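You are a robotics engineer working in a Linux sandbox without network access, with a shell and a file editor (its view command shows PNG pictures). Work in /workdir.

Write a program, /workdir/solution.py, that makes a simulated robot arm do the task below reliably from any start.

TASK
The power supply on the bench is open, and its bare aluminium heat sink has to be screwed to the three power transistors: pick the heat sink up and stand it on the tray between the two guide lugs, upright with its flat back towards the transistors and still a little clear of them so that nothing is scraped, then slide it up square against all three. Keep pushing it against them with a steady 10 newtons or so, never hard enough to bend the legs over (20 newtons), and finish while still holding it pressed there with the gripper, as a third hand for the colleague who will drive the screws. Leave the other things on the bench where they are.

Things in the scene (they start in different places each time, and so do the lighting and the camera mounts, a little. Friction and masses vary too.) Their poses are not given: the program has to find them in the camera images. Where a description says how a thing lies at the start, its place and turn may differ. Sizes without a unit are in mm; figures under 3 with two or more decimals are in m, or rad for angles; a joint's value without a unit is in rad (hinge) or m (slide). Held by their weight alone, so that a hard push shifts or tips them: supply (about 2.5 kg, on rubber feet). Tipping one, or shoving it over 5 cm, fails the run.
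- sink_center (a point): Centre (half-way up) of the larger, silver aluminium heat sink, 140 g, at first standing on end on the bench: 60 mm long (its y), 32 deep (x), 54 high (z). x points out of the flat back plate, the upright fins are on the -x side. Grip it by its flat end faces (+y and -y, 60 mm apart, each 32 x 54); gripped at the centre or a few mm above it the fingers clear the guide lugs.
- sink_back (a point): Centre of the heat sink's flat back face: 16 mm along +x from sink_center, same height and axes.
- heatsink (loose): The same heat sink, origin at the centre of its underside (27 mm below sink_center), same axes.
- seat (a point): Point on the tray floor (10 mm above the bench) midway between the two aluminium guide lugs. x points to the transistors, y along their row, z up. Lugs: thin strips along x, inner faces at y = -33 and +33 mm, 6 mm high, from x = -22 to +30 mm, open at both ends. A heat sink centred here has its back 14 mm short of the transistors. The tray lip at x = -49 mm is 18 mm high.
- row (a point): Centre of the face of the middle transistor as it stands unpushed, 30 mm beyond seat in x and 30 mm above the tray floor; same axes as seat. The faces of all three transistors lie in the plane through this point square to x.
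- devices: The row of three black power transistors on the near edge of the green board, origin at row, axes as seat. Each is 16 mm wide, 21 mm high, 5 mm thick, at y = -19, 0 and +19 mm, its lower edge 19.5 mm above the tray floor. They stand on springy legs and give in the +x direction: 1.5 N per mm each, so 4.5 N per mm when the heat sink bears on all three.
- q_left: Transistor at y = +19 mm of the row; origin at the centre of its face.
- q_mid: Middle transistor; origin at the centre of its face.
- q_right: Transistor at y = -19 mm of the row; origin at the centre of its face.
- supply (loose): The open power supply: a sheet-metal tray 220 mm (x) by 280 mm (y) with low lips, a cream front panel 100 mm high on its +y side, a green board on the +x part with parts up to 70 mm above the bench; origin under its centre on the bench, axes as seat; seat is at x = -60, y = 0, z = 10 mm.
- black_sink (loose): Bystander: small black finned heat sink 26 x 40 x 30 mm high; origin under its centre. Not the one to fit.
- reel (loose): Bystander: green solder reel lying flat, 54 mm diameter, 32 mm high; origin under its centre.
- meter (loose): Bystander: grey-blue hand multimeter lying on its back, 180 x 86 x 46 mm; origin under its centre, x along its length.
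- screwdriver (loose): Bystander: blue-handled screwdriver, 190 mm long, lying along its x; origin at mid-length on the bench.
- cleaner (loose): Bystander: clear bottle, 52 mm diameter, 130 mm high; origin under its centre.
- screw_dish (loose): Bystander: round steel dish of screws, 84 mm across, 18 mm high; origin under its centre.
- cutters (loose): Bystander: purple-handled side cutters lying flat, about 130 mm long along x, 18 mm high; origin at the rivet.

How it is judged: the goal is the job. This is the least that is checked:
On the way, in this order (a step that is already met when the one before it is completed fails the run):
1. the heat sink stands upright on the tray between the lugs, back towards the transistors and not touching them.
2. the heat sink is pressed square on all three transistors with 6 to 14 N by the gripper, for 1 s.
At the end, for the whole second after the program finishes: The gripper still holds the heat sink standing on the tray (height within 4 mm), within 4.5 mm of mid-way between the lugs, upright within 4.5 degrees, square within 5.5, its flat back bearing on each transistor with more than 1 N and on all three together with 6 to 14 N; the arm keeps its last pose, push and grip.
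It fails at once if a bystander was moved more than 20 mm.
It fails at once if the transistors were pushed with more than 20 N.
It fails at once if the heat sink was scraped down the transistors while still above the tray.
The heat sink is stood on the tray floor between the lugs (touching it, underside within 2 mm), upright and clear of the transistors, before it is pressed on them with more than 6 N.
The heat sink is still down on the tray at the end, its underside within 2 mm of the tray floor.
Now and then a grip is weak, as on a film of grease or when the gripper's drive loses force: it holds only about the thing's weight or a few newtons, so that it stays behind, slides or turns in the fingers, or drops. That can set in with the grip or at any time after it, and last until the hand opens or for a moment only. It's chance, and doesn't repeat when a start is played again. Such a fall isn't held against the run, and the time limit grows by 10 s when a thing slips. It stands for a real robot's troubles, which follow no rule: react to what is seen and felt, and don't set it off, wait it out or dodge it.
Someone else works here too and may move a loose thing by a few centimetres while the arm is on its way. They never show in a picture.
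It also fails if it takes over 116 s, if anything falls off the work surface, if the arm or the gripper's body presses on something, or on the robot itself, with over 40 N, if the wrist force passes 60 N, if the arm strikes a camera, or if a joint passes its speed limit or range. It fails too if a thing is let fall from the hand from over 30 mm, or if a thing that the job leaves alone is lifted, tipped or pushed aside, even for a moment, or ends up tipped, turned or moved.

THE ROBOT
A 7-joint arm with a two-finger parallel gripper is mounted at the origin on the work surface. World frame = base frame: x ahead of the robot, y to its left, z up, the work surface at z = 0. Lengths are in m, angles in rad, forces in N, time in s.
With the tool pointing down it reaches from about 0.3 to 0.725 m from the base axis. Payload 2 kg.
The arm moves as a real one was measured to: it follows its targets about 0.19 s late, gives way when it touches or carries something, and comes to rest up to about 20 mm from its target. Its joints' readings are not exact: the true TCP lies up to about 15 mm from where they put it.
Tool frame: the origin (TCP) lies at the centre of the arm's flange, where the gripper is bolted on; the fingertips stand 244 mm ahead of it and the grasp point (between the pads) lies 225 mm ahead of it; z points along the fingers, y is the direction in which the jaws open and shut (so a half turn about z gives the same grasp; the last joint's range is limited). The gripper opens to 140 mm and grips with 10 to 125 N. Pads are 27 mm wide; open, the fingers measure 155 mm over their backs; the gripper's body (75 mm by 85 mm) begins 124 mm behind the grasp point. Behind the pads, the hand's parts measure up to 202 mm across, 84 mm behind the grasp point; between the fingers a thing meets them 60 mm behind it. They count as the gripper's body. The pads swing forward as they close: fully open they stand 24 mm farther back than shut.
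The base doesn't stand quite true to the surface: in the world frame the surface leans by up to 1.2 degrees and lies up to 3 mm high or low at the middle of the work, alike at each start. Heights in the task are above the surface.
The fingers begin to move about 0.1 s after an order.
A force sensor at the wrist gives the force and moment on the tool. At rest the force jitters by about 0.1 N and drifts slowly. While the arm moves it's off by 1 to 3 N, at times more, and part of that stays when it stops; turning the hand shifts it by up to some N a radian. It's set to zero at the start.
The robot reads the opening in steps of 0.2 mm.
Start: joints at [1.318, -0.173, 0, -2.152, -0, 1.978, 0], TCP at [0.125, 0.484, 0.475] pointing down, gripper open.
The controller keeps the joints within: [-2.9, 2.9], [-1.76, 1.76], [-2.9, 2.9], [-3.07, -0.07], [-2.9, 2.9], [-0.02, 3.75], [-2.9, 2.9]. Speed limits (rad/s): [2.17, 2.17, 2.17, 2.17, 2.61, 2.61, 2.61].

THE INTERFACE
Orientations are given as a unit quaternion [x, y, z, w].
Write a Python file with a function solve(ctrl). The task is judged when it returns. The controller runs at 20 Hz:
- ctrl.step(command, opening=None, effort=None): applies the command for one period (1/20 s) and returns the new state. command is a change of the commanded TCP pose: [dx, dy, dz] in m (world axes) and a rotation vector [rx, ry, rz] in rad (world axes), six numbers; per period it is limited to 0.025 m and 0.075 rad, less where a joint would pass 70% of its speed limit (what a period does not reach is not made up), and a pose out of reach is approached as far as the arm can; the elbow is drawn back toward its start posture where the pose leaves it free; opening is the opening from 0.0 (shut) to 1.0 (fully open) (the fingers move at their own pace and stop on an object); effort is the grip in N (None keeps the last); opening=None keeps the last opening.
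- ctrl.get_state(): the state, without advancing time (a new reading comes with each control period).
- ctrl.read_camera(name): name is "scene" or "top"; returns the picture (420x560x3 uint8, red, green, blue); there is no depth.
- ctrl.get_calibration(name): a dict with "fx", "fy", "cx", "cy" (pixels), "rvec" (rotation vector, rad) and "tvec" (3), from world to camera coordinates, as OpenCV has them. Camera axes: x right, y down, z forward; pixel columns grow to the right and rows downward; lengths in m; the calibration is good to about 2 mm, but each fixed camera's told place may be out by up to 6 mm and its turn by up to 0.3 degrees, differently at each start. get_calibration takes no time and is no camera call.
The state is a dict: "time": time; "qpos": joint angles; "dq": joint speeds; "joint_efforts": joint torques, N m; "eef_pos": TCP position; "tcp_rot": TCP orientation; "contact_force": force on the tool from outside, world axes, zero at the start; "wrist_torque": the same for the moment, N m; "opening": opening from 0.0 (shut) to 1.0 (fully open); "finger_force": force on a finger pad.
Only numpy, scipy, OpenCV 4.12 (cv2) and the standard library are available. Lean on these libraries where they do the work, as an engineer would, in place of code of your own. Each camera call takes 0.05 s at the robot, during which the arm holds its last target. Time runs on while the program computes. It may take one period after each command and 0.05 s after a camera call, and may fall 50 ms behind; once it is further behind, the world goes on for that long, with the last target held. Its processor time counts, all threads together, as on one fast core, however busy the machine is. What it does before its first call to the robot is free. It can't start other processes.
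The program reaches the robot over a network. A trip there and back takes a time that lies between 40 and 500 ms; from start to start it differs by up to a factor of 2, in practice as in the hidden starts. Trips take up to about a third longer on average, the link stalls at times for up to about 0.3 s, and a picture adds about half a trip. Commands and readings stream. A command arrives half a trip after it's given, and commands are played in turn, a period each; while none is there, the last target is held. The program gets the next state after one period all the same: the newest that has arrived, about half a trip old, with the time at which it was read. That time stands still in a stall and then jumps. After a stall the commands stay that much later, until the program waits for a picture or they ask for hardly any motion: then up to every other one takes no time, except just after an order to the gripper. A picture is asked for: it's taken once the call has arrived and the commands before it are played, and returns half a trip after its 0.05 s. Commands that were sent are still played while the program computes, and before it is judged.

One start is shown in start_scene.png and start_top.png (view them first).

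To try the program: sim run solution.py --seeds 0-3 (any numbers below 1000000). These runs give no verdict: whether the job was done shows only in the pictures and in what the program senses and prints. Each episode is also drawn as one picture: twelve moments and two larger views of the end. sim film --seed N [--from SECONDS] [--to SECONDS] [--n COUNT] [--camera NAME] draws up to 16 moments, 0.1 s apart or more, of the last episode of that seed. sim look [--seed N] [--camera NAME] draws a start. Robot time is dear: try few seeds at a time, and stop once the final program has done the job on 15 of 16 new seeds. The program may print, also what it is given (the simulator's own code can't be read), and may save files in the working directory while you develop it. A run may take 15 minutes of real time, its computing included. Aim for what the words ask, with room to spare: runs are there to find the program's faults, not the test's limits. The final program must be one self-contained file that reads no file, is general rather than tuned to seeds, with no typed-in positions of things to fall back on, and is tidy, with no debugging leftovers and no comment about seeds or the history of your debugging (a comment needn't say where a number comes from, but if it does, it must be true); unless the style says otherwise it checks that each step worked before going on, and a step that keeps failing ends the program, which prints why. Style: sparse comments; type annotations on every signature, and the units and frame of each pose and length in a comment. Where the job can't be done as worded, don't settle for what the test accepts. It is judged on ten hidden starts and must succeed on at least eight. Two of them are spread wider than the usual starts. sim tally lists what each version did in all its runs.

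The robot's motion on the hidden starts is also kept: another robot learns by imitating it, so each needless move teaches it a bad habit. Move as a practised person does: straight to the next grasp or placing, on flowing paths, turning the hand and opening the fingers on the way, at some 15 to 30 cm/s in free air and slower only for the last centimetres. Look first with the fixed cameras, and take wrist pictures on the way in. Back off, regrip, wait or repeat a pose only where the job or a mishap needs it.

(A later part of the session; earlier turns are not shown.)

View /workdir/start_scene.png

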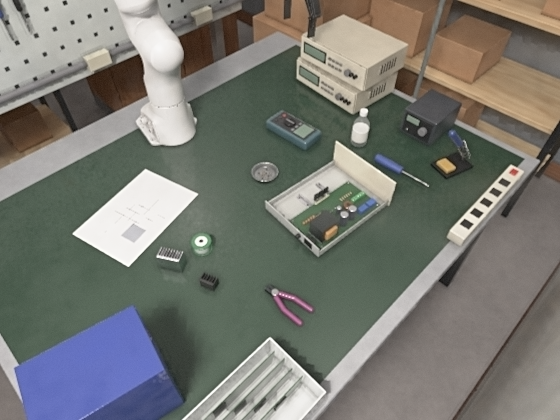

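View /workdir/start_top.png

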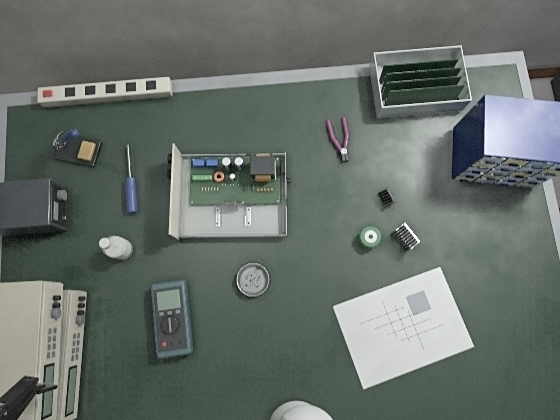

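```bash
cd /workdir && cp solution.py dbg_solution.py && cat -n solution.py | sed -n 1,520p
```

```bash
cd /workdir && cat -n solution.py | sed -n '521,$p'; sim tally | tail -30
```

```text
     1	"""Stand the heat sink between the supply's lugs and hold it against the transistors.
     2	
     3	Unless a comment says otherwise, lengths are in m, angles in rad, forces in N, and everything is
     4	in the bench frame: the world frame tilted and lowered so that the work surface is z = 0.
     5	A pose is an array [x, y, z, yaw] in that frame.
     6	"""
     7	from collections.abc import Callable, Sequence
     8	from typing import Any
     9	
    10	import cv2
    11	import numpy as np
    12	from scipy.ndimage import convolve1d
    13	from scipy.optimize import least_squares, minimize
    14	from scipy.spatial.transform import Rotation
    15	from scipy.special import ndtr
    16	
    17	Array = np.ndarray
    18	MM = 1e-3
    19	DT = 0.05  # s, control period
    20	UP = np.array([0.0, 0.0, 1.0, 0.0])  # pose step along bench z
    21	
    22	# Calibration of this cell, fitted to pictures and touches: the bench frame in the world frame
    23	# (rad, m), and true less reported joint angles (rad). The camera corrects what is left.
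    24	LEAN = Rotation.from_rotvec(np.radians([0.95, -0.24, 0.0]))
    25	BENCH_ORIGIN = np.array([0.0, 0.0, -0.0022])
    26	JOINT_OFFSETS = np.array([-16.0, 5.7, 14.1, -7.6, 29.6, -8.4, -25.0]) * 1e-3
    27	# The arm's links up to the flange, modified Denavit-Hartenberg: a (m), d (m), quarter twists.
    28	LINKS = [(0, 0.333, 0), (0, 0, -1), (0, 0.316, 1), (0.0825, 0, 1), (-0.0825, 0.384, -1),
    29	         (0, 0, 1), (0.088, 0.107, 1)]
    30	
    31	GRASP_POINT = np.array([0.0, 0.0, 0.225])  # m, tool frame
    32	WRIST_ARM = np.array([0.0, 0.0, 0.33])  # m, tool frame: from the wrist's axes to the grasp point
    33	GIVE, GIVE_PITCH = np.array([2.0, 0.0, 0.4]) * MM, -0.006  # arm's give per N of push, seat frame
    34	FULL_OPENING, WIDE, NARROW = 0.140, 0.100, 0.078  # m, between the pads
    35	GRIP_FORCE = 55.0  # N
    36	SINK_LENGTH, SINK_HEIGHT = 0.060, 0.054  # m, sink frame y and z
    37	SINK_WEIGHT = 1.4  # N
    38	GRIP_X, GRIP_HEIGHT = 0.002, 0.034  # m, sink frame: pads on the back plate, tips above the lugs
    39	SEAT = np.array([-0.060, 0.0, 0.010])  # m, supply frame
    40	SET_DOWN_X, CONTACT_X = -0.001, 0.014  # m, seat frame: sink's centre set down, and touching
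    41	LOOK_BACK, LOOK_RISE = 0.055, 0.070  # m, sink frame x and z: from the grasp to the last look
    42	CARRY_HEIGHT, HOVER_HEIGHT = 0.100, 0.066  # m, sink's underside above the bench
    43	PUSH, REST = 10.5, 4.5  # N at the wrist: towards the transistors, and down on the tray
    44	EASY_TURN = 2.7  # rad, hand yaw less bearing that the last joint makes with room to spare
    45	TRIES, DEADLINE = 4, 85.0  # of any step; s, after which no new pick begins
    46	FREE, TRIMMED = (0,) * 6, (1,) * 6  # feedback weights along and about the hand's axes
    47	
    48	# Top faces of the supply: x0, x1, y0, y1, z in mm (supply frame), and RGB.
    49	SUPPLY_FACES = [
    50	    (-110, 110, -140, 140, 10, (185, 185, 180)), (-24, 104, -122, 114, 19, (70, 110, 70)),
    51	    (76, 93, 41, 70, 36, (85, 110, 190)), (76, 93, 76, 105, 36, (85, 110, 190)),
    52	    (34, 60, 24, 50, 30, (205, 140, 100)), (69, 89, -27, -7, 58, (215, 215, 215)),
    53	    (69, 89, 5, 25, 58, (215, 215, 215)), (30, 48, -98, -62, 50, (180, 130, 70)),
    54	    (42, 92, -110, -49, 70, (65, 65, 70)), (-113, 113, 140, 145, 100, (220, 215, 195))]
    55	# Level lines of the supply: x0, y0, x1, y1, z in mm (supply frame); 1 = bright rim, 0 = step.
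    56	SUPPLY_LINES = [
    57	    (-105, 141.9, 105, 141.9, 100, 1), (-100, -139.1, 100, -139.1, 41.5, 1),
    58	    (-109, -128.6, -109, 111.4, 28.6, 1), (109, -128.6, 109, 111.4, 28.6, 1),
    59	    (-23.6, -116.6, -23.6, -43.6, 20.8, 0), (-15, 113.3, 30, 113.3, 18.8, 0),
    60	    (50, -110.6, 84, -110.6, 69.6, 0), (50, -49.6, 70, -49.6, 71.5, 0),
    61	    (41.8, -106.6, 41.8, -52.6, 70.3, 0), (93.2, -106.6, 93.2, -52.6, 66, 0),
    62	    (76.4, 46.4, 76.4, 99.4, 35.9, 0), (93, 46.4, 93, 99.4, 35.8, 0),
    63	    (80, 40.5, 90, 40.5, 36.5, 0), (80, 104.1, 90, 104.1, 35.1, 0), (12, -102.6, 12, -64.6, 28, 1)]
    64	FIN_PITCH = 7.275  # mm, sink frame y
    65	FIN_LEAD = 0.002  # m, sink frame y: mean of the held sink's place by its fins less by the fingers
    66	SUPPLY_FOUND, SINK_FOUND, SINK_GLIMPSED, HAND_FOUND = 0.55, 0.55, 0.25, 0.2  # least scores
    67	ON_FLOOR = 0.0033  # m, seat frame z: half a lug's height
    68	
    69	
    70	class Mishap(Exception):
    71	    """A step did not work; the sink should still stand near where it was picked up."""
    72	
    73	
    74	class Lost(Mishap):
    75	    """The sink or the supply has to be searched for afresh."""
    76	
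    77	
    78	class GiveUp(Exception):
    79	    """The job cannot go on."""
    80	
    81	
    82	def rot_z(yaw: float) -> Array:
    83	    c, s = np.cos(yaw), np.sin(yaw)
    84	    return np.array([[c, -s, 0.0], [s, c, 0.0], [0.0, 0.0, 1.0]])
    85	
    86	
    87	def wrap(angle: float) -> float:
    88	    return (angle + np.pi) % (2 * np.pi) - np.pi
    89	
    90	
    91	def from_frame(pose: Array, points: Sequence[float] | Array) -> Array:
    92	    """Points (m) in the frame of `pose` -> bench frame."""
    93	    return np.asarray(points) @ rot_z(pose[3]).T + pose[:3]
    94	
    95	
    96	def to_frame(pose: Array, points: Array) -> Array:
    97	    """Points (m) in the bench frame -> frame of `pose`."""
    98	    return (points - pose[:3]) @ rot_z(pose[3])
    99	
   100	
   101	def shifted(pose: Array, x: float = 0.0, y: float = 0.0, z: float = 0.0) -> Array:
   102	    """`pose` moved along its own axes (m)."""
   103	    return np.append(from_frame(pose, [x, y, z]), pose[3])
   104	
   105	
   106	# ---------------------------------------------------------------- vision
   107	
   108	class View:
   109	    """A picture and its projection from the bench frame, the camera moved by `shift` (m)."""
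   110	
   111	    def __init__(self, picture: Array, calibration: dict[str, Any], shift: Array) -> None:
   112	        c = calibration
   113	        self.rgb = picture.astype(np.float32)
   114	        self.grey = cv2.transform(self.rgb, np.full((1, 3), 1 / 3))
   115	        to_camera = Rotation.from_rotvec(np.ravel(c["rvec"]))
   116	        turn = (to_camera * LEAN).as_matrix()
   117	        self.eye = shift - turn.T @ (to_camera.apply(BENCH_ORIGIN) + np.ravel(c["tvec"]))
   118	        lens = np.array([[c["fx"], 0, c["cx"]], [0, c["fy"], c["cy"]], [0, 0, 1]])
   119	        self.matrix = lens @ np.column_stack([turn, -turn @ self.eye])
   120	
   121	    def project(self, points: Array) -> Array:
   122	        h = points @ self.matrix[:, :3].T + self.matrix[:, 3]
   123	        return h[..., :2] / h[..., 2:]
   124	
   125	    def ray(self, pixel: Array) -> Array:
   126	        direction = np.linalg.solve(self.matrix[:, :3], np.append(pixel, 1.0))
   127	        return direction / np.linalg.norm(direction)
   128	
   129	    def plan(self, image: Array, centre: Array, axes: Array, half: Sequence[int]) -> Array:
   130	        """`image` resampled on a plane: 2 * half + 1 cells along the columns of `axes` (m)."""
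   131	        corner = centre - axes @ half
   132	        warp = self.matrix @ np.vstack([np.column_stack([axes, corner]), [0, 0, 1]])
   133	        flags = cv2.INTER_CUBIC | cv2.WARP_INVERSE_MAP
   134	        size = (2 * half[0] + 1, 2 * half[1] + 1)
   135	        return cv2.warpPerspective(image, warp, size, flags=flags, borderMode=cv2.BORDER_REPLICATE)
   136	
   137	
   138	def high_pass(image: Array, sigma: float) -> Array:
   139	    return image - cv2.GaussianBlur(image, (0, 0), sigma)
   140	
   141	
   142	def colour_detail(rgb: Array) -> Array:
   143	    r, g, b = cv2.split(rgb.astype(np.float32))
   144	    return high_pass(cv2.GaussianBlur(cv2.merge([(r + g + b) / 12, r - g, b - g]), (0, 0), 0.8), 4)
   145	
   146	
   147	def search_supply(view: View, centre: Array, reach: float, yaws: Array) -> tuple[float, Array]:
   148	    """The supply within `reach` (m) of `centre`, from its coloured faces; returns as fit_supply."""
   149	    cell, level, margin = 5 * MM, 0.02, 38
   150	    half = round(reach / cell)
   151	    plan = view.plan(view.rgb, np.append(centre[:2], level), np.eye(3, 2) * cell,
   152	                     [half + margin] * 2)
   153	    detail = colour_detail(plan)
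   154	    energy = cv2.blur((detail ** 2).sum(2), (2 * margin + 1,) * 2)[margin:-margin, margin:-margin]
   155	    energy = np.sqrt(energy + 50)
   156	    parallax = (centre[:2] - view.eye[:2]) / view.eye[2]
   157	    found = []
   158	    for yaw in yaws:
   159	        template = np.full((2 * margin + 1, 2 * margin + 1, 3), (75, 95, 80), np.uint8)
   160	        for x0, x1, y0, y1, z, colour in SUPPLY_FACES:
   161	            face = np.array([[x0, y0], [x1, y0], [x1, y1], [x0, y1]]) * MM @ rot_z(yaw)[:2, :2].T
   162	            face = (face + parallax * (z * MM - level)) / cell + margin
   163	            cv2.fillConvexPoly(template, np.int32(face * 16), colour, cv2.LINE_AA, 4)
   164	        pattern = colour_detail(template)
   165	        scores = cv2.matchTemplate(detail, pattern / np.linalg.norm(pattern), cv2.TM_CCORR) / energy
   166	        _, score, _, at = cv2.minMaxLoc(scores)
   167	        found.append((score, *(centre[:2] + (np.array(at) - half) * cell), 0.0, yaw))
   168	    fits = []
   169	    for _, *pose in sorted(found, reverse=True)[:8]:
   170	        fits.append(fit_supply(view, np.array(pose)))
   171	        if fits[-1][0] > SUPPLY_FOUND:
   172	            break
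   173	    return max(fits, key=lambda fit: fit[0])
   174	
   175	
   176	def track_supply(view: View, guess: Array) -> tuple[float, Array]:
   177	    """The supply at or near `guess`; returns as fit_supply."""
   178	    fit = fit_supply(view, guess)
   179	    if fit[0] > 0.75:
   180	        return fit
   181	    wider = search_supply(view, guess, 0.07, guess[3] + np.radians(np.arange(-16, 17, 4)))
   182	    return max(fit, wider, key=lambda candidate: candidate[0])
   183	
   184	
   185	def supply_segments() -> tuple[Array, Array]:
   186	    """Sample points (m, supply frame) on short pieces of SUPPLY_LINES, and which are rims."""
   187	    points, rims = [], []
   188	    for x0, y0, x1, y1, z, rim in SUPPLY_LINES:
   189	        count = max(1, round(np.hypot(x1 - x0, y1 - y0) / 45))
   190	        points.append(np.linspace([x0, y0, z], [x1, y1, z], 12 * count).reshape(count, 12, 3))
   191	        rims += [rim == 1] * count
   192	    return np.concatenate(points) * MM, np.array(rims)
   193	
   194	
   195	def fit_supply(view: View, guess: Array) -> tuple[float, Array]:
   196	    """Fit the supply's lines to the picture; returns the share that agree, and the pose."""
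   197	    points, rims = supply_segments()
   198	    middles, free = points.mean(1), guess[[0, 1, 3]]
   199	    for reach in (4.0, 2.5, 1.5, 1.0):  # pixels
   200	        pixels = view.project(from_frame(np.insert(free, 2, 0.0), points))
   201	        normals = (pixels[:, -1] - pixels[:, 0])[:, ::-1] * [-1, 1]
   202	        normals /= np.linalg.norm(normals, axis=1, keepdims=True)
   203	        steps = np.arange(-reach - 1.5, reach + 1.51, 0.125)
   204	        grid = pixels[:, :, None] + steps[:, None] * normals[:, None, None]
   205	        samples = cv2.remap(view.rgb, np.float32(grid).reshape(-1, len(steps), 2), None,
   206	                            cv2.INTER_CUBIC)
   207	        profile = samples.reshape(*grid.shape[:3], 3).mean(1)
   208	        grey, steps = profile.mean(2), steps[12:-12]
   209	        response = np.where(rims[:, None], grey[:, 12:-12] - (grey[:, 2:-22] + grey[:, 22:-2]) / 2,
   210	                            np.linalg.norm(profile[:, 16:-8] - profile[:, 8:-16], axis=2))
   211	        peak = (response * np.exp(-0.3 * (steps / reach) ** 2)).argmax(1)
   212	        seen = pixels.mean(1) + normals * steps[peak, None]
   213	        weight = np.clip(response[np.arange(len(peak)), peak] / 25, 0, 1)
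   214	
   215	        def misfit(p: Array) -> Array:
   216	            model = view.project(from_frame(np.insert(p, 2, 0.0), middles))
   217	            return weight * ((model - seen) * normals).sum(1)
   218	
   219	        fit = least_squares(misfit, free, loss="cauchy", f_scale=reach / 4,
   220	                            x_scale=[MM, MM, 0.01], max_nfev=12)
   221	        free = fit.x
   222	    return float(np.mean((np.abs(fit.fun) < 0.4) & (weight > 0.7))), np.insert(free, 2, 0.0)
   223	
   224	
   225	def comb(x: Array, y: Array) -> Array:
   226	    """Brightness of the sink's top at x, y (mm, sink frame): back plate and nine fins."""
   227	    def band(u: Array, low: float, high: float) -> Array:
   228	        return ndtr((u - low) / 1.2) - ndtr((u - high) / 1.2)
   229	
   230	    off_fin = y - np.clip(np.round(y / FIN_PITCH), -4, 4) * FIN_PITCH
   231	    length = band(y, -30, 30)
   232	    return band(x, 10, 16) * length + band(x, -16, 10) * (0.9 * band(off_fin, -0.9, 0.9)
   233	                                                         + 0.1 * length)
   234	
   235	
   236	class SinkMatcher:
   237	    """Scores a plan view with cells of `cell` (m) for the sink's top, turned by `yaw`."""
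   238	
   239	    def __init__(self, cell: float, yaw: float) -> None:
   240	        self.margin = round(0.038 / cell)
   241	        u, v = np.meshgrid(*[np.arange(-self.margin, self.margin + 1) * cell / MM] * 2)
   242	        x, y = u * np.cos(yaw) + v * np.sin(yaw), v * np.cos(yaw) - u * np.sin(yaw)
   243	        top = comb(x, y)
   244	        self.terms = []
   245	        for pattern, window in (
   246	                (top, (abs(x) < 15) & (abs(y) < 29)),
   247	                (high_pass(top, 6 * MM / cell), (abs(x) < 21) & (abs(y) < 35)),
   248	                (np.cos(2 * np.pi * y / FIN_PITCH), (x > -15) & (x < 8) & (abs(y) < 29))):
   249	            pattern = pattern - pattern[window].mean()
   250	            window = np.float32(window / window.sum())
   251	            self.terms.append((np.float32(pattern * window / np.sqrt((pattern ** 2 * window).sum())),
   252	                               window))
   253	
   254	    @staticmethod
   255	    def layers(plan: Array, cell: float) -> list[Array]:
   256	        """Brightness, thin bright things, and fine stripes."""
   257	        level = np.log(np.maximum(plan, 0) + 40) - np.float32(5)
   258	        disc = cv2.getStructuringElement(cv2.MORPH_ELLIPSE, (int(6.6 * MM / cell) * 2 + 1,) * 2)
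   259	        thin = cv2.morphologyEx(level, cv2.MORPH_TOPHAT, disc)
   260	        return [level, high_pass(thin, 6 * MM / cell), high_pass(level, 2.25 * MM / cell)]
   261	
   262	    def scores(self, layers: list[Array]) -> Array:
   263	        total = 0.0
   264	        for layer, (pattern, window), weight, noise in zip(
   265	                layers, self.terms, (0.33, 0.39, 0.28), (0.05, 0.08, 0.04)):
< truncated 60 characters >a, b, cv2.TM_CCORR) for a, b in (
   267	                (layer, pattern), (layer, window), (layer * layer, window)))
   268	            total = total + weight * match / np.sqrt(np.maximum(square - mean ** 2, 0) + noise ** 2)
   269	        return total
   270	
   271	
   272	CELL = 1.5 * MM
   273	MATCHER = SinkMatcher(CELL, 0.0)
   274	
   275	
   276	def match_sink(view: View, pose: Array, reach: float, pitch: float = 0.0) -> tuple[float, Array]:
   277	    """Best score and pose of the sink within `reach` (m) of `pose`, at that height and yaw."""
   278	    half = max(2, round(reach / CELL))
   279	    axes = (rot_z(pose[3]) @ Rotation.from_rotvec([0, pitch, 0]).as_matrix())[:, :2] * CELL
   280	    plan = view.plan(view.grey, pose[:3] + [0, 0, SINK_HEIGHT], axes, [half + MATCHER.margin] * 2)
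   281	    scores = MATCHER.scores(SinkMatcher.layers(plan, CELL))
   282	    score, at = peak_of(scores)
   283	    return score, pose + np.append(axes @ (at - half), 0.0)
   284	
   285	
   286	def peak_of(scores: Array) -> tuple[float, Array]:
   287	    """Highest value off the border, and its column and row to a fraction of a cell."""
   288	    _, score, _, (i, j) = cv2.minMaxLoc(scores[1:-1, 1:-1])
   289	    lines = scores[j + 1, i:i + 3], scores[j:j + 3, i + 1]
   290	    part = [np.clip((c - a) / (2 * max(2 * b - a - c, 1e-6)), -0.5, 0.5) for a, b, c in lines]
   291	    return score, np.array([i + 1, j + 1]) + part
   292	
   293	
   294	def find_sink(view: View, guess: Array, reach: float, swing: float) -> tuple[float, Array]:
   295	    """The upright sink within `reach` (m) and `swing` (rad) of `guess`: score and pose."""
   296	    def best(pose: Array, span: float, turns: Array) -> tuple[float, Array]:
   297	        return max((match_sink(view, pose + [0, 0, 0, t], span) for t in turns), key=lambda m: m[0])
   298	
   299	    count = round(swing / 0.1)
   300	    _, pose = best(guess, reach, np.arange(-count, count + 1) * 0.1)
   301	    return best(pose, 0.004, np.linspace(-0.06, 0.06, 9))
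   302	
   303	
   304	def search_sink(view: View, corners: Array, supply: Array) -> tuple[float, Array]:
   305	    """Score and pose of the upright sink on the bench between two corners (m)."""
   306	    cell, margin = 2.5 * MM, 15
   307	    centre, half = corners.mean(0), np.int32(np.ptp(corners, axis=0) / 2 / cell)
   308	    plan = view.plan(view.grey, np.append(centre, SINK_HEIGHT), np.eye(3, 2) * cell, half + margin)
   309	    detail = high_pass(np.log(np.maximum(plan, 0) + 40), 2.4)
   310	    energy = np.sqrt(cv2.blur(detail ** 2, (25, 25)) + 0.05 ** 2)[margin:-margin, margin:-margin]
   311	    maps = np.array([cv2.matchTemplate(detail, p, cv2.TM_CCORR) for p in ROUGH_PATTERNS])
   312	    scores, found = maps.max(0) / energy, []
   313	    outline = from_frame(supply, [[x, y, 0] for x, y in np.array([[1, 1], [1, -1], [-1, -1], [-1, 1]])
   314	                                  * [0.11, 0.14]])
   315	    cv2.fillConvexPoly(scores, np.int32((outline[:, :2] - centre) / cell + half), 0.0)
   316	    while len(found) < 120 and not any(score > 0.62 for score, _ in found):
   317	        i, j = cv2.minMaxLoc(scores)[3]
   318	        pose = np.array([*(centre + ([i, j] - half) * cell), 0, ROUGH_YAWS[maps[:, j, i].argmax()]])
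   319	        found += [match_sink(view, pose + [0, 0, 0, turn], 0.008) for turn in (-0.05, 0.05)]
   320	        cv2.circle(scores, (i, j), 6, 0.0, -1)
   321	    return find_sink(view, max(found, key=lambda match: match[0])[1], 0.010, 0.1)
   322	
   323	
   324	ROUGH_YAWS = np.radians(np.arange(-180, 180, 10))
   325	ROUGH_PATTERNS = [SinkMatcher(2.5 * MM, yaw).terms[1][0] for yaw in ROUGH_YAWS]
   326	
   327	
   328	def finger_parts(width: float, side: float) -> list[Array]:
   329	    """Boxes of one finger, the bright knuckle last: corners (m, tool axes, from the grasp point).
   330	
   331	    The pads are `width` (m) apart; `side` is the sign of the finger's y.
   332	    """
   333	    w = width / 2 / MM
   334	    swing = np.arcsin(w / 100 - 0.049)
   335	    tip = 138 + 100 * np.cos(swing)
   336	    elbow, knuckle = (np.array([np.sin(swing + a), np.cos(swing + a)]) for a in (1.91, 0.86))
   337	    parts = (  # two ends (y, z from the flange), thickness and breadth, in mm
   338	        ((w + 3.75, tip), (w + 3.75, tip - 60), 7.5, 27),
   339	        ((12.7, 77), (w + 12.5, tip - 60), 12.5, 26),
   340	        ((30.6, 61) + 21.5 * elbow, (w + 18, tip - 71), 20, 21),
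   341	        ((w + 15, tip - 69), (w + 8, tip - 36.5), 4, 19),
   342	        ((33, 62) - 4 * knuckle, (33, 62) + 36 * knuckle, 4, 7))
   343	    boxes = []
   344	    for start, end, thickness, breadth in parts:
   345	        a, b = np.array(start), np.array(end)
   346	        across = (b - a)[::-1] * [1, -1] * thickness / 2 / np.linalg.norm(b - a)
   347	        box = np.array([[x, *corner] for x in (-breadth / 2, breadth / 2)
   348	                        for corner in (a + across, a - across, b + across, b - across)])
   349	        boxes.append(box * [1, side, 1] * MM - GRASP_POINT)
   350	    return boxes
   351	
   352	
   353	def slope(image: Array, soft: float = 0.0) -> Array:
   354	    """The image's gradient; with `soft`, steeper slopes than that count much alike."""
   355	    gradient = np.dstack(np.gradient(image))
   356	    return gradient / (np.linalg.norm(gradient, axis=2, keepdims=True) + soft) if soft else gradient
   357	
   358	
   359	def find_hand(view: View, empty: View, point: Array, turn: Rotation,
   360	              width: float) -> tuple[float, Array]:
   361	    """Score and place (m) of the grasp point as seen near `point`, at the same height.
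   362	
   363	    `empty` is a picture from the same camera without the hand.
   364	    """
   365	    half, reach, fine = 45, 10, 4  # pixels, pixels, subdivisions of a pixel
   366	    wrist, middle = view.project(point + turn.apply([[0, 0, -0.111], [0, 0, -0.051]]))
   367	    middle = np.round(middle)
   368	
   369	    def draw(boxes: list[Array]) -> Array:
   370	        canvas = np.zeros(((2 * half + 1) * fine,) * 2, np.uint8)
   371	        for box in boxes:
   372	            corners = (view.project(point + turn.apply(box)) - middle + half + 0.5) * fine - 0.5
   373	            cv2.fillConvexPoly(canvas, cv2.convexHull(np.int32(corners * 16)), 255, cv2.LINE_8, 4)
   374	        small = cv2.resize(canvas, (2 * half + 1,) * 2, interpolation=cv2.INTER_AREA)
   375	        return cv2.GaussianBlur(small / np.float32(255), (0, 0), 0.5)
   376	
   377	    far = 1.0 if turn.apply([0, 1, 0]) @ (point - view.eye) > 0 else -1.0
   378	    *near_links, knuckle = finger_parts(width, -far)
   379	    grid = np.dstack(np.meshgrid(*[np.arange(-half, half + 1)] * 2)) + middle
   380	    in_sight = (grid - wrist) @ (middle - wrist) > 0
   381	    if width < SINK_LENGTH + 0.003:  # the held sink hides the far pad
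   382	        block = [[x, far * y, z] for x in (-18, 18) for y in (-8, 30) for z in (-24, 30)]
   383	        in_sight &= draw([np.array(block) * MM]) < 0.5
   384	    outline = slope(draw(near_links + finger_parts(width, far)[:-1])) * in_sight[..., None]
   385	
   386	    now, before = (np.log(cv2.getRectSubPix(v.rgb, (2 * (half + reach) + 1,) * 2, tuple(middle))
   387	                          + 20) for v in (view, empty))
   388	    change = now - before
   389	    lighter = change.mean(2)
   390	    tint = np.linalg.norm(cv2.GaussianBlur(change[..., ::2] - change[..., 1:2], (0, 0), 0.6), axis=2)
   391	    new = np.tanh(np.hypot(tint / 0.12, np.maximum(lighter / 0.3, -lighter / 0.7)))
   392	    scores = (cv2.matchTemplate(slope(now.mean(2), 0.12), slope(draw([knuckle])) - outline,
   393	                                cv2.TM_CCORR)
   394	              + cv2.matchTemplate(slope(cv2.GaussianBlur(new, (0, 0), 0.5), 0.2), outline,
   395	                                  cv2.TM_CCORR))
   396	    score, at = peak_of(scores / (2 * np.linalg.norm(outline, axis=2).sum()))
   397	    ray = view.ray(view.project(point) + at - reach)
   398	    return score, view.eye + ray * (point[2] - view.eye[2]) / ray[2]
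   399	
   400	
   401	# ---------------------------------------------------------------- motion
   402	
   403	def hand_turn(yaw: float, pitch: float) -> Rotation:
   404	    """Tool orientation, fingers down, pitched about the jaw axis."""
   405	    return Rotation.from_euler("ZYX", [yaw, pitch, np.pi])
   406	
   407	
   408	def flange(joints: Array) -> Array:
   409	    """The TCP's 4 x 4 transform (m) in the world frame."""
   410	    total = np.eye(4)
   411	    for (a, d, twist), angle in zip(LINKS, joints):
   412	        c, s, ct, st = np.cos(angle), np.sin(angle), 1 - abs(twist), twist
   413	        total = total @ np.array([[c, -s, 0, a], [s * ct, c * ct, -st, -d * st],
   414	                                  [s * st, c * st, ct, d * ct], [0, 0, 0, 1]])
   415	    return total
   416	
   417	
   418	class Arm:
   419	    """Steers the grasp point by the joint readings, trimming out sag and joint friction."""
   420	
   421	    def __init__(self, ctrl: Any) -> None:
   422	        self.ctrl = ctrl
   423	        self.read(ctrl.get_state())
   424	        self.goal = np.append(self.point, self.turn.as_euler("ZYX")[0])  # pose asked for
   425	        self.pitch = 0.0
   426	        self.sent = self.to_controller(self.point, self.turn)
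   427	        tilt = (self.turn * hand_turn(self.goal[3], 0.0).inv()).as_rotvec()
   428	        self.trim = np.append(np.zeros(3), tilt)  # m and rad, bench axes
   429	        self.goals, self.trims = [self.goal] * 40, [self.trim] * 40
   430	        self.lag = 10.0  # periods until a command shows in the readings
   431	        self.jaws: tuple[float | None, float | None] = (None, None)
   432	
   433	    def read(self, state: dict[str, Any]) -> None:
   434	        self.time = state["time"]
   435	        true = flange(state["qpos"] + JOINT_OFFSETS)
   436	        turn = Rotation.from_matrix(true[:3, :3])
   437	        self.skew = (state["eef_pos"] - true[:3, 3],  # reported less true TCP, world frame
   438	                     Rotation.from_quat(state["tcp_rot"]) * turn.inv())
   439	        self.turn = LEAN.inv() * turn
   440	        self.point = LEAN.inv().apply(true[:3, 3] + turn.apply(GRASP_POINT) - BENCH_ORIGIN)
   441	        self.force = LEAN.inv().apply(state["contact_force"])
   442	        self.width = state["opening"] * FULL_OPENING
   443	        self.squeeze = state["finger_force"]
   444	
   445	    def to_controller(self, point: Array, turn: Rotation) -> tuple[Array, Rotation]:
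   446	        """The TCP pose (m, world frame) to command for a grasp point and a tool orientation."""
   447	        tcp = LEAN.apply(point - turn.apply(GRASP_POINT)) + BENCH_ORIGIN
   448	        return tcp + self.skew[0], self.skew[1] * LEAN * turn
   449	
   450	    def set_jaws(self, width: float) -> None:
   451	        self.jaws = (width / FULL_OPENING, GRIP_FORCE)
   452	
   453	    def pose(self) -> Array:
   454	        yaw = self.turn.as_euler("ZYX")[0]
   455	        return np.append(self.point, self.goal[3] + wrap(yaw - self.goal[3]))
   456	
   457	    def update_trim(self, gains: Array) -> None:
   458	        """Compare the reading with the nearest recent goal; allow for trim still under way."""
   459	        recent = np.array(self.goals[-5:-24:-1])
   460	        lag = round(self.lag)
   461	        age = int(np.linalg.norm((recent - self.pose()) * [1, 1, 1, 0.2], axis=1).argmin()) + 5
   462	        speed = np.linalg.norm(np.diff(self.goals[-lag - 4:], axis=0) * [1, 1, 1, 0.2], axis=1) / DT
   463	        if speed.min() > 0.12:
   464	            self.lag += 0.1 * (age - self.lag)
   465	        goal = self.goals[-int(np.clip(age, 5, lag + 4))]
   466	        error = np.append(goal[:3] - self.point,
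   467	                          (hand_turn(goal[3], self.pitch) * self.turn.inv()).as_rotvec())
   468	        error -= self.trim - self.trims[-lag]
   469	        axes = np.kron(np.eye(2), rot_z(self.goal[3]))
   470	        gain = 0.25 / (1 + (speed.max() / 0.08) ** 2)
   471	        limit = np.array([0.07, 0.07, 0.07, 0.06, 0.06, 0.35])
   472	        self.trim = np.clip(self.trim + axes @ (gain * gains * (error @ axes)), -limit, limit)
   473	
   474	    def step(self, goal: Array, trim: Sequence[float] = TRIMMED) -> None:
   475	        """One period towards `goal`; `trim` weights the feedback along and about its axes."""
   476	        self.update_trim(np.asarray(trim))
   477	        self.goal = np.array(goal)
   478	        self.goals = self.goals[1:] + [self.goal]
   479	        self.trims = self.trims[1:] + [self.trim]
   480	        turn = Rotation.from_rotvec(self.trim[3:]) * hand_turn(goal[3], self.pitch)
   481	        tcp, turn = self.to_controller(goal[:3] + self.trim[:3], turn)
   482	        change = np.append(tcp - self.sent[0], (turn * self.sent[1].inv()).as_rotvec())
   483	        self.sent = (tcp, turn)
   484	        self.read(self.ctrl.step(change, *self.jaws))
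   485	
   486	    def hold(self, seconds: float, trim: Sequence[float] = FREE) -> None:
   487	        for _ in range(round(seconds / DT)):
   488	            self.step(self.goal, trim)
   489	
   490	    def wait_for(self, done: Callable[[], bool], seconds: float) -> bool:
   491	        for _ in range(round(seconds / DT)):
   492	            if done():
   493	                return True
   494	            self.step(self.goal, FREE)
   495	        return done()
   496	
   497	    def arrive(self) -> bool:
   498	        """Keep trimming until the hand is at its goal; False if it does not get there."""
   499	        for _ in range(round(5 / DT)):
   500	            self.step(self.goal)
   501	            if np.all(np.abs(self.pose() - self.goal) < [0.004, 0.004, 0.004, 0.025]):
   502	                return True
   503	        return False
   504	
   505	    def route(self, legs: Sequence[tuple[Array, float]], blend: float) -> Array:
   506	        """Poses, one per period, along (pose, m/s) legs with corners blended over `blend` s."""
   507	        poses, times = [self.goal], [0.0]
   508	        for pose, speed in legs:
   509	            change = pose - poses[-1]
   510	            times.append(times[-1] + max(np.linalg.norm(change[:3]) / speed, abs(change[3]) / 1.25))
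   511	            poses.append(pose)
   512	        clock = np.arange(-blend / 2, times[-1] + blend / 2 + DT, DT)
   513	        path = np.column_stack([np.interp(clock, times, column) for column in np.array(poses).T])
   514	        window = np.hanning(2 * round(blend / DT / 2) + 1)
   515	        return convolve1d(path, window / window.sum(), axis=0, mode="nearest")[2:-1]
   516	
   517	    def move(self, legs: Sequence[tuple[Array, float]], blend: float = 0.7,
   518	             watch: Callable[[], None] = lambda: None) -> None:
   519	        for pose in self.route(legs, blend):
   520	            self.step(pose)
```

```text
   521	            watch()
   522	
   523	
   524	def arc(start: Array, end: Array, speed: float) -> list[tuple[Array, float]]:
   525	    """Legs that swing about the base from `start` to `end`, keeping the height until late."""
   526	    u = np.linspace(0, 1, 21)[1:]
   527	    radius, bearing = (np.interp(u, [0, 1], [f(p[1], p[0]) for p in (start, end)])
   528	                       for f in (np.hypot, np.arctan2))
   529	    poses = np.column_stack([radius * np.cos(bearing), radius * np.sin(bearing),
   530	                             start[2] + (end[2] - start[2]) * u ** 2.5,
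   531	                             start[3] + (end[3] - start[3]) * u])
   532	    return [(pose, speed) for pose in poses]
   533	
   534	
   535	# ---------------------------------------------------------------- the job
   536	
   537	class Job:
   538	    def __init__(self, ctrl: Any) -> None:
   539	        self.ctrl, self.arm = ctrl, Arm(ctrl)
   540	        self.scene_shift = np.zeros(3)  # m, correction of the scene camera's place
   541	        self.supply, self.sink = np.zeros(4), np.zeros(4)  # poses as seen
   542	        self.hand_error = np.zeros(4)  # hand pose as seen less as reported
   543	        self.in_hand = np.zeros(3)  # m, tool frame: from the grasp point to the sink's foot
   544	        self.rise = GRIP_HEIGHT  # m, reported grasp point above the sink's underside when gripped
   545	        self.tare = np.zeros(3)  # N, wrist force with nothing touched
   546	        self.empty: View | None = None  # scene picture with the hand out of the way
   547	        self.hidden = False  # the close look has failed once; next time the top camera must do
   548	        self.weak = False  # the grip has faltered since the fingers closed
   549	
   550	    def look(self, camera: str = "scene") -> View:
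   551	        picture = self.ctrl.read_camera(camera)
   552	        self.arm.read(self.ctrl.get_state())
   553	        shift = self.scene_shift if camera == "scene" else np.zeros(3)
   554	        return View(picture, self.ctrl.get_calibration(camera), shift)
   555	
   556	    def seat(self) -> Array:
   557	        return shifted(self.supply, *SEAT)
   558	
   559	    def reach(self) -> Array:
   560	        """From the reported grasp point to the held sink's foot as seen (m)."""
   561	        return self.hand_error[:3] + self.arm.turn.apply(self.in_hand)
   562	
   563	    def in_seat(self) -> Array:
   564	        """The held sink's foot (m) in the seat frame."""
   565	        return to_frame(self.seat(), self.arm.point + self.reach())
   566	
   567	    def contact(self) -> Array:
   568	        """Force on the hand (N) along the seat's axes."""
   569	        return (self.arm.force - self.tare) @ rot_z(self.supply[3])
   570	
   571	    def survey(self) -> None:
   572	        """Find the supply and the sink; split the two cameras' disagreement between them."""
   573	        top, self.scene_shift = self.look("top"), np.zeros(3)
   574	        self.empty = scene = self.look()
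   575	        top_share, from_top = search_supply(top, np.array([0.58, 0.0]), 0.36,
   576	                                            np.radians(np.arange(-50, 51, 5)))
   577	        share, from_scene = track_supply(scene, from_top)
   578	        if min(share, top_share) < SUPPLY_FOUND:
   579	            raise Lost("the supply was not found")
   580	        gap = np.append(from_scene[:3] - from_top[:3], 0.0)
   581	        self.scene_shift, self.supply = -gap[:3] / 2, from_scene - gap / 2
   582	        score, sink = search_sink(top, np.array([[0.2, -0.6], [0.78, 0.45]]), from_top)
   583	        if score < SINK_FOUND:
   584	            score, sink = find_sink(top, shifted(from_top, *SEAT), 0.06, np.pi)
   585	        self.sink = sink + gap / 2
   586	        print("survey", round(top_share, 2), round(share, 2), self.supply.round(4), self.sink.round(4), round(score, 2))  #DBG
   587	        if score < SINK_FOUND:
   588	            raise Lost("no upright heat sink was found")
   589	
   590	    def measure_hand(self, view: View) -> None:
   591	        arm = self.arm
   592	        score, seen = find_hand(view, self.empty, arm.point, arm.turn, arm.width)
   593	        print("  hand", round(score, 2), ((seen - arm.point) / MM).round(1))  #DBG
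   594	        if score > HAND_FOUND:
   595	            self.hand_error = np.append(seen - arm.point, 0.0)
   596	
   597	    def grasp_pose(self, near_yaw: float) -> Array:
   598	        """Hand pose, as reported, that grips the sink, with the yaw nearest `near_yaw`."""
   599	        pose = shifted(self.sink, GRIP_X, 0.0, GRIP_HEIGHT) - self.hand_error
   600	        pose[3] = near_yaw + wrap(pose[3] - near_yaw)
   601	        return pose
   602	
   603	    def approach(self, again: bool) -> float:
   604	        """Go to where the hand leaves the sink in view; returns that offset (m, sink frame x)."""
   605	        arm = self.arm
   606	        bearing = np.arctan2(self.sink[1], self.sink[0])
   607	        grasp = self.grasp_pose(arm.goal[3] if again else bearing)
   608	        sight = (grasp[:3] - self.empty.eye) @ rot_z(grasp[3] + 0.5)  # turned to the arm's side
   609	        back = np.copysign(LOOK_BACK, sight[0])
   610	        stand_off = shifted(grasp, back, 0.0, LOOK_RISE)
   611	        stand_off[3] = np.clip(stand_off[3], bearing - EASY_TURN, bearing + EASY_TURN)
   612	        arm.pitch = 0.0
   613	        if again:
   614	            arm.set_jaws(NARROW)
   615	            up = np.array([*arm.goal[:2], max(arm.goal[2], stand_off[2]), arm.goal[3]])
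   616	            arm.move([(up, 0.15), (stand_off, 0.2)], 0.5)
   617	            arm.set_jaws(WIDE)
   618	        else:
   619	            arm.set_jaws(WIDE)
   620	            arm.move(arc(arm.goal, stand_off, 0.28), 0.9)
   621	        arm.hold(0.35)
   622	        return back
   623	
   624	    def sight_sink(self, again: bool) -> None:
   625	        """Measure the fingers and the sink in one picture; someone may have moved it."""
   626	        view = self.look()
   627	        self.measure_hand(view)
   628	        still, moved = match_sink(view, self.sink, 0.005), find_sink(view, self.sink, 0.055, 0.3)
   629	        print("look", self.arm.time, round(still[0], 2), round(moved[0], 2), ((moved[1] - self.sink) / MM).round(1), self.arm.lag)  #DBG
   630	        score, sink = moved if moved[0] > still[0] + 0.03 else still
   631	        if score > (SINK_FOUND if again else SINK_GLIMPSED):
   632	            self.sink = sink
   633	        elif again or not self.hidden:
   634	            self.hidden = not again
   635	            raise Lost("the heat sink is not to be seen where it stood")
   636	
   637	    def pick(self, again: bool) -> None:
   638	        arm = self.arm
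   639	        back = self.approach(again)
   640	        self.sight_sink(again)
   641	        grasp, self.tare = self.grasp_pose(arm.goal[3]), arm.force
   642	
   643	        def guard() -> None:
   644	            arm.set_jaws(np.interp(arm.goal[2] - grasp[2], [0.008, 0.026], [NARROW, WIDE]))
   645	            if self.contact()[2] > 7:
   646	                raise Mishap("a finger met something on the way to the heat sink")
   647	
   648	        descent = [(shifted(grasp, 0.0, 0.0, 0.014), 0.075), (grasp, 0.04)]
   649	        if abs(grasp[3] - np.arctan2(grasp[1], grasp[0])) < EASY_TURN:
   650	            arm.move([(shifted(grasp, 0.4 * back, 0.0, 0.052), 0.11)] + descent, 0.5, guard)
   651	        else:
   652	            # At the last joint's limit the controller swings the elbow and drops some of the move.
   653	            for legs in ([(shifted(grasp, 0.0, 0.0, 0.055), 0.06)], descent):
   654	                arm.move(legs, 0.5, guard)
   655	                if not arm.arrive():
   656	                    raise Mishap("the hand could not be turned to the heat sink")
   657	        self.grip()
   658	        print("grip", arm.time, (to_frame(grasp, arm.point) / MM).round(1), arm.width, arm.squeeze, np.degrees(arm.turn.as_euler("ZYX")).round(1))  #DBG
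   659	        self.rise = arm.point[2] - self.sink[2]
   660	
   661	    def grip(self) -> None:
   662	        """Close without knocking the sink, and check the width and the force."""
   663	        arm = self.arm
   664	        for _ in range(TRIES):
   665	            for width in np.linspace(NARROW, SINK_LENGTH - 0.003, 10):
   666	                arm.set_jaws(width)
   667	                arm.step(arm.goal)
   668	            arm.set_jaws(0.0)
   669	            arm.wait_for(lambda: arm.squeeze > 0.8 * GRIP_FORCE, arm.lag * DT + 0.6)
   670	            arm.hold(0.1)
   671	            if abs(arm.width - SINK_LENGTH) > 0.0035:
   672	                raise Mishap(f"the fingers closed to {arm.width / MM:.0f} mm, not on the end faces")
   673	            if arm.squeeze > 0.7 * GRIP_FORCE:
   674	                arm.pitch, self.weak = arm.turn.as_euler("ZYX")[1], False
   675	                return
   676	            print("The grip is weak; gripping again.")
   677	            self.let_go()
   678	        raise GiveUp("the gripper keeps closing without force")
   679	
   680	    def let_go(self) -> None:
   681	        self.arm.set_jaws(NARROW)
   682	        self.arm.wait_for(lambda: self.arm.width > NARROW - 0.004, 2.0)
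   683	
   684	    def check_grip(self) -> None:
   685	        if self.arm.width < SINK_LENGTH - 0.008:
   686	            near = np.linalg.norm(self.arm.point - self.sink[:3]) < 0.11
   687	            raise (Mishap if near else Lost)("the heat sink slipped out of the fingers")
   688	        self.weak |= self.arm.squeeze < 0.6 * GRIP_FORCE
   689	
   690	    def carry(self) -> None:
   691	        """Lift the sink over the supply's parts to just above the seat."""
   692	        arm = self.arm
   693	        start = arm.goal
   694	        hover = shifted(self.seat(), SET_DOWN_X + GRIP_X) - self.hand_error
   695	        above = np.array([*start[:2], self.rise + 0.06, start[3]])
   696	        hover[2] = self.rise + HOVER_HEIGHT
   697	        way = [above + u * (hover - above) for u in (0.2, 0.85)]
   698	        way[0][2] = way[1][2] = self.rise + CARRY_HEIGHT
   699	
   700	        def guard() -> None:
   701	            self.check_grip()
   702	            if self.weak and np.linalg.norm((arm.goal - start)[:2]) < 0.4 * np.linalg.norm(
   703	                    (hover - start)[:2]):
   704	                self.put_back(start)
   705	                raise Mishap("the grip went weak, so the heat sink was put back")
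   706	
   707	        arm.move([(above, 0.15), (way[0], 0.25), (way[1], 0.25), (hover, 0.15)], 0.7, guard)
   708	        arm.hold(0.45)
   709	        self.check_grip()
   710	
   711	    def put_back(self, grasp: Array) -> None:
   712	        """Stand the sink where the hand pose `grasp` picked it up."""
   713	        arm = self.arm
   714	        over = np.array([*grasp[:2], min(arm.goal[2], grasp[2] + 0.06), grasp[3]])
   715	        for pose in arm.route([(over, 0.15), (grasp + 0.02 * UP, 0.07), (grasp, 0.03)], 0.5):
   716	            arm.step(pose)
   717	            self.check_grip()
   718	            if self.contact()[2] > 5:
   719	                break
   720	        arm.hold(0.3)
   721	        self.let_go()
   722	
   723	    def sight_seat(self) -> None:
   724	        """Measure the seat and the held sink in one picture, so that camera errors cancel."""
   725	        arm = self.arm
   726	        view = self.look()
   727	        share, supply = track_supply(view, self.supply)
   728	        print("hover", arm.time, round(share, 2), ((supply - self.supply) / MM).round(1))  #DBG
   729	        if share > SUPPLY_FOUND:
   730	            self.supply = supply
   731	        self.measure_hand(view)
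   732	        top = arm.pose() + self.hand_error
   733	        top[:3] += arm.turn.apply([-GRIP_X, 0.0, self.rise - SINK_HEIGHT])
   734	        score, seen = match_sink(view, top - SINK_HEIGHT * UP, 0.009)
   735	        x, y, _ = to_frame(top, seen[:3])
   736	        print("  sink", round(score, 2), round(x / MM, 1), round(y / MM, 1))  #DBG
   737	        # The fingers tell roughly where the sink's middle is; the fins, exactly, but for a pitch.
   738	        y -= np.round((y - FIN_LEAD) / (FIN_PITCH * MM)) * FIN_PITCH * MM
   739	        self.dbg = np.array([x, y])  #DBG
   740	        self.used = np.array([x, 0.8 * y])  #DBG
   741	        top = shifted(top, x if score > SINK_GLIMPSED else 0.0, 0.8 * y)
   742	        self.in_hand = arm.turn.inv().apply(top[:3] - self.hand_error[:3] - arm.point) + [0, 0, SINK_HEIGHT]
   743	
   744	    def set_down(self) -> None:
   745	        """Lower the sink between the lugs until the tray carries it."""
   746	        arm = self.arm
   747	        target = shifted(self.seat(), SET_DOWN_X) - np.append(self.reach(), 0.0)
   748	        heights = ((HOVER_HEIGHT - SEAT[2] - 0.008, 0.07), (0.022, 0.05), (0.008, 0.024),
   749	                   (-0.005, 0.014), (-0.018, 0.008))  # m above the tray, m/s
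   750	        sideways, self.tare, pressed = rot_z(target[3])[:, 1], arm.force, 0
   751	        rows = []  #DBG
   752	        path = arm.route([(target + z * UP, speed) for z, speed in heights], 0.4)
   753	        progress = 0.0
   754	        while progress < len(path) - 1:
   755	            before = arm.turn
   756	            pose = np.array([np.interp(progress, range(len(path)), c) for c in path.T])
   757	            arm.step(pose, (1, 1, 0, 0, 0, 0))
   758	            off_centre = abs(self.in_seat()[1]) if 0.007 < pose[2] - target[2] < 0.018 else 0.0
   759	            progress += np.interp(off_centre, [0.0012, 0.003], [1.0, 0.35])
   760	            # A sticking wrist lets the hand roll slowly; cancel the sideways swing as it builds.
   761	            swing = (arm.turn.apply(WRIST_ARM) - before.apply(WRIST_ARM)) @ sideways
   762	            arm.trim = arm.trim - np.append(swing * sideways, np.zeros(3))
   763	            self.check_grip()
   764	            rows.append((self.in_seat() / MM).round(1))  #DBG
   765	            load, high = self.contact()[2], self.in_seat()[2] > 0.012
   766	            if high and load < 1.5:
   767	                self.tare = self.tare + 0.15 * (arm.force - self.tare)
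   768	            pressed = pressed + 1 if load > (2.5 if high else 1.8) else 0
   769	            if pressed >= (3 if high else 2):
   770	                break
   771	        print("landed", arm.time, (self.in_seat() / MM).round(1), [r.tolist() for r in rows[::-6][3::-1]], np.degrees(arm.turn.as_euler("ZYX")).round(1), self.weak)  #DBG
   772	        if self.in_seat()[2] > ON_FLOOR:
   773	            self.bear_down(REST, 0.6)
   774	        if self.in_seat()[2] > ON_FLOOR:
   775	            print("The heat sink came down too high; feeling for the lugs.")
   776	            self.feel_for_gap()
   777	        if self.weak or abs(self.in_seat()[2]) > ON_FLOOR:
   778	            self.regrip(self.in_seat()[0])
   779	
   780	    def glide(self, step: Array, down: float) -> None:
   781	        """One period moving by `step` (m, seat axes) while bearing down with `down` N."""
   782	        arm = self.arm
   783	        sag = 0.0011 * (self.contact()[2] - down) * DT
   784	        if arm.goal[2] - self.rise < SEAT[2] - 0.014:
   785	            sag = max(sag, 0.0)
   786	        arm.step(shifted(arm.goal, step[0], step[1], step[2] + sag), (0, 0, 0, 0, 0, 0.3))
   787	        self.check_grip()
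   788	
   789	    def bear_down(self, down: float, seconds: float) -> None:
   790	        for _ in range(round(seconds / DT)):
   791	            self.glide(np.zeros(3), down)
   792	
   793	    def feel_for_gap(self) -> None:
   794	        """Slide sideways until the sink drops in or meets a lug, then ease off that lug."""
   795	        start = self.in_seat()
   796	        side = -np.sign(start[1]) or 1.0
   797	        for reach in (0.010, 0.014, 0.022):  # m from the start, to alternate sides
   798	            for _ in range(round(6 / DT)):
   799	                self.glide(np.array([0.0, side * 0.012 * DT, 0.0]), 5.5)
   800	                moved = self.in_seat() - start
   801	                found = -side * self.contact()[1] > 5.5 or (
   802	                    moved[2] < -0.004 and abs(self.in_seat()[2]) < ON_FLOOR and not self.weak)
   803	                if found or side * moved[1] > reach:
   804	                    break
   805	            print("  touch", side, found, (self.in_seat() / MM).round(1), self.contact().round(1))  #DBG
   806	            if found:
   807	                break
   808	            side = -side
   809	        else:
   810	            raise GiveUp("the gap between the lugs could not be felt")
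   811	        for _ in range(round(2.2 / DT)):
   812	            self.glide(np.array([0.0, 0.002 * self.contact()[1] * DT, 0.0]), REST)
   813	        print("  eased", self.arm.time, (self.in_seat() / MM).round(1), self.contact().round(1))  #DBG
   814	
   815	    def regrip(self, x: float) -> None:
   816	        """Let the sink settle on the tray at `x` (m, seat frame) and take a fresh grip."""
   817	        print("The heat sink is not firmly held; gripping it again on the tray.")
   818	        arm = self.arm
   819	        self.sink = shifted(self.seat(), x, self.in_seat()[1])
   820	        grasp = shifted(self.sink, GRIP_X) - self.hand_error
   821	        grasp = shifted(grasp, 0.0, to_frame(grasp, arm.point)[1])
   822	        grasp[2:] = SEAT[2] + self.rise, arm.goal[3]
   823	        arm.set_jaws(NARROW)
   824	        arm.hold(0.2)
   825	        pitch = arm.pitch
   826	        path = arm.route([(grasp, 0.04)], 0.5)
   827	        for pose, arm.pitch in zip(path, np.linspace(pitch, 0.0, len(path))):
   828	            arm.step(pose)
   829	        arm.hold(arm.lag * DT + 0.3, TRIMMED)
   830	        self.tare = arm.force - [0.0, 0.0, SINK_WEIGHT]
   831	        self.grip()
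   832	        self.in_hand = arm.turn.inv().apply(self.sink[:3] - self.hand_error[:3] - arm.point)
   833	        for _ in range(round(3 / DT)):
   834	            if self.contact()[2] > 3.0:
   835	                break
   836	            self.glide(np.array([0.0, 0.0, -0.004 * DT]), REST)
   837	        print("  regrip", arm.time, (to_frame(grasp, arm.point) / MM).round(1))  #DBG
   838	
   839	    def press(self) -> bool:
   840	        """Slide up to the transistors and build up the push; False if the grip gave way."""
   841	        arm = self.arm
   842	        x, _, floor = self.in_seat()
   843	        travel, met_at = CONTACT_X - x, CONTACT_X + 0.009  # m, seat frame x
   844	        efforts, steady = [0.0] * 30, 0.0  # N asked of the arm's give, s
   845	        for _ in range(round(15 / DT)):
   846	            force, (x, _, z) = self.contact(), self.in_seat()
   847	            push, step = -force[0], np.array([0.0, 0.0006 * force[1] * DT, 0.0])
   848	            if push > 3.5 and x > CONTACT_X - 0.008:
   849	                met_at = min(met_at, x)
   850	            if self.weak or x > met_at + 0.0055:
   851	                print("  slip", arm.time, self.weak, round(x / MM, 1), round(met_at / MM, 1), force.round(1))  #DBG
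   852	                for _ in range(10):
   853	                    self.lean_in(-0.14 * max(push - 2.0, 0.0), np.zeros(3), REST)
   854	                return False
   855	            down = REST + 4.0 * max((z - floor) / MM - 0.7, 0.0)
   856	            if travel > 0 and push < 4:
   857	                # The wrist gives before the elbow does, so lead with the elbow.
   858	                step[0] = 0.022 * DT
   859	                travel -= step[0]
   860	                arm.pitch += 1.2 * step[0]
   861	                self.glide(step, max(down, min(force[2], 8.0)))
   862	            else:
   863	                under_way = efforts[-1] - efforts[-round(arm.lag) - 1]
   864	                more = np.clip(0.2 * (min(PUSH - push, 7.5) - 0.8 * under_way), -0.45, 0.45)
   865	                efforts.append(efforts[-1] + more)
   866	                self.lean_in(more, step, down)
   867	            steady = steady + DT if abs(push - PUSH) < 1.3 else 0.0
   868	            if steady > 1.1:
   869	                print("pressed", arm.time, force.round(1), round(efforts[-1], 1), round(met_at / MM, 1), (self.in_seat() / MM).round(1), np.degrees(arm.turn.as_euler("ZYX")).round(1), arm.width, arm.squeeze)  #DBG
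   870	                self.effort = efforts[-1]  #DBG
   871	                if x < CONTACT_X - 0.008 or z - floor > 0.002:
   872	                    raise GiveUp("the heat sink is pressed on something, but is not in its place")
   873	                return True
   874	        raise GiveUp("the push on the transistors would not settle")
   875	
   876	    def lean_in(self, more: float, step: Array, down: float) -> None:
   877	        """One period of `glide` that also asks for `more` N of push."""
   878	        self.arm.pitch += GIVE_PITCH * more
   879	        self.glide(step + GIVE * more, down)
   880	
   881	    def fit_sink(self, again: bool) -> None:
   882	        self.pick(again)
   883	        self.carry()
   884	        self.sight_seat()
   885	        self.set_down()
   886	        for _ in range(TRIES):
   887	            if self.press():
   888	                return
   889	            self.regrip(min(self.in_seat()[0], CONTACT_X))
   890	        raise GiveUp("the heat sink keeps sliding in the fingers")
   891	
   892	    def stand_clear(self) -> None:
   893	        """Rise and swing aside so that the top camera sees the bench."""
   894	        arm = self.arm
   895	        arm.set_jaws(NARROW)
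   896	        arm.hold(0.2)
   897	        up = np.array([*arm.goal[:2], max(arm.goal[2], 0.2), arm.goal[3]])
   898	        arm.move([(up, 0.2)] + arc(up, np.array([0.3, 0.35, 0.25, 0.5]), 0.28), 0.7)
   899	
   900	    def run(self) -> None:
   901	        lost = True
   902	        for attempt in range(TRIES):
   903	            try:
   904	                if lost and attempt:
   905	                    self.stand_clear()
   906	                if lost:
   907	                    self.survey()
   908	                self.fit_sink(again=not lost)
   909	                return
   910	            except Mishap as mishap:
   911	                print(f"Mishap: {mishap}.")
   912	                lost = isinstance(mishap, Lost)
   913	            if self.arm.time > DEADLINE:
   914	                break
   915	        raise GiveUp("too many mishaps")
   916	
   917	
   918	def solve(ctrl: Any) -> None:
   919	    cv2.setNumThreads(1)
   920	    try:
   921	        Job(ctrl).run()
   922	        print("The heat sink is held against the transistors.")
   923	    except GiveUp as reason:
   924	        print(f"Stopped: {reason}.")
versions 1-5: 28 runs
version 6, dev.py: 4 runs, on seeds 3-6; peak wrist force 12 N, highest fall 0 mm, largest shift of a thing to be left alone 0 mm
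version 7, dev.py: 6 runs, on seeds 3-8; peak wrist force 11 N, highest fall 1 mm, largest shift of a thing to be left alone 0 mm
version 8, dev.py: 3 runs, on seeds 30-32; peak wrist force 12 N, highest fall 0 mm, largest shift of a thing to be left alone 0 mm
version 9, dev.py: 2 runs, on seeds 3-4; peak wrist force 11 N, highest fall 0 mm, largest shift of a thing to be left alone 0 mm
version 10, dev.py: 5 runs, on seeds 7-11; peak wrist force 12 N, highest fall 0 mm, largest shift of a thing to be left alone 0 mm
version 11, dev.py: 6 runs, on seeds 11-16; peak wrist force 11 N, highest fall 0 mm, largest shift of a thing to be left alone 0 mm
version 12, dev.py: 6 runs, on seeds 17-22; peak wrist force 12 N, highest fall 0 mm, largest shift of a thing to be left alone 0 mm
version 13, dev2.py: 30 runs, on seeds 40-69; peak wrist force 0 N, highest fall 0 mm, largest shift of a thing to be left alone 0 mm
version 14, dev.py: 3 runs, on seeds 44,57,60; peak wrist force 17 N, highest fall 0 mm, largest shift of a thing to be left alone 0 mm
version 15, dev.py: 1 runs, on seeds 46; peak wrist force 11 N, highest fall 0 mm, largest shift of a thing to be left alone 0 mm
version 16, dev.py: 1 runs, on seeds 52; peak wrist force 10 N, highest fall 6 mm, largest shift of a thing to be left alone 0 mm
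version 17, dev.py: 3 runs, on seeds 43,51,61; peak wrist force 11 N, highest fall 0 mm, largest shift of a thing to be left alone 0 mm
The program as it stands hasn't run.
```

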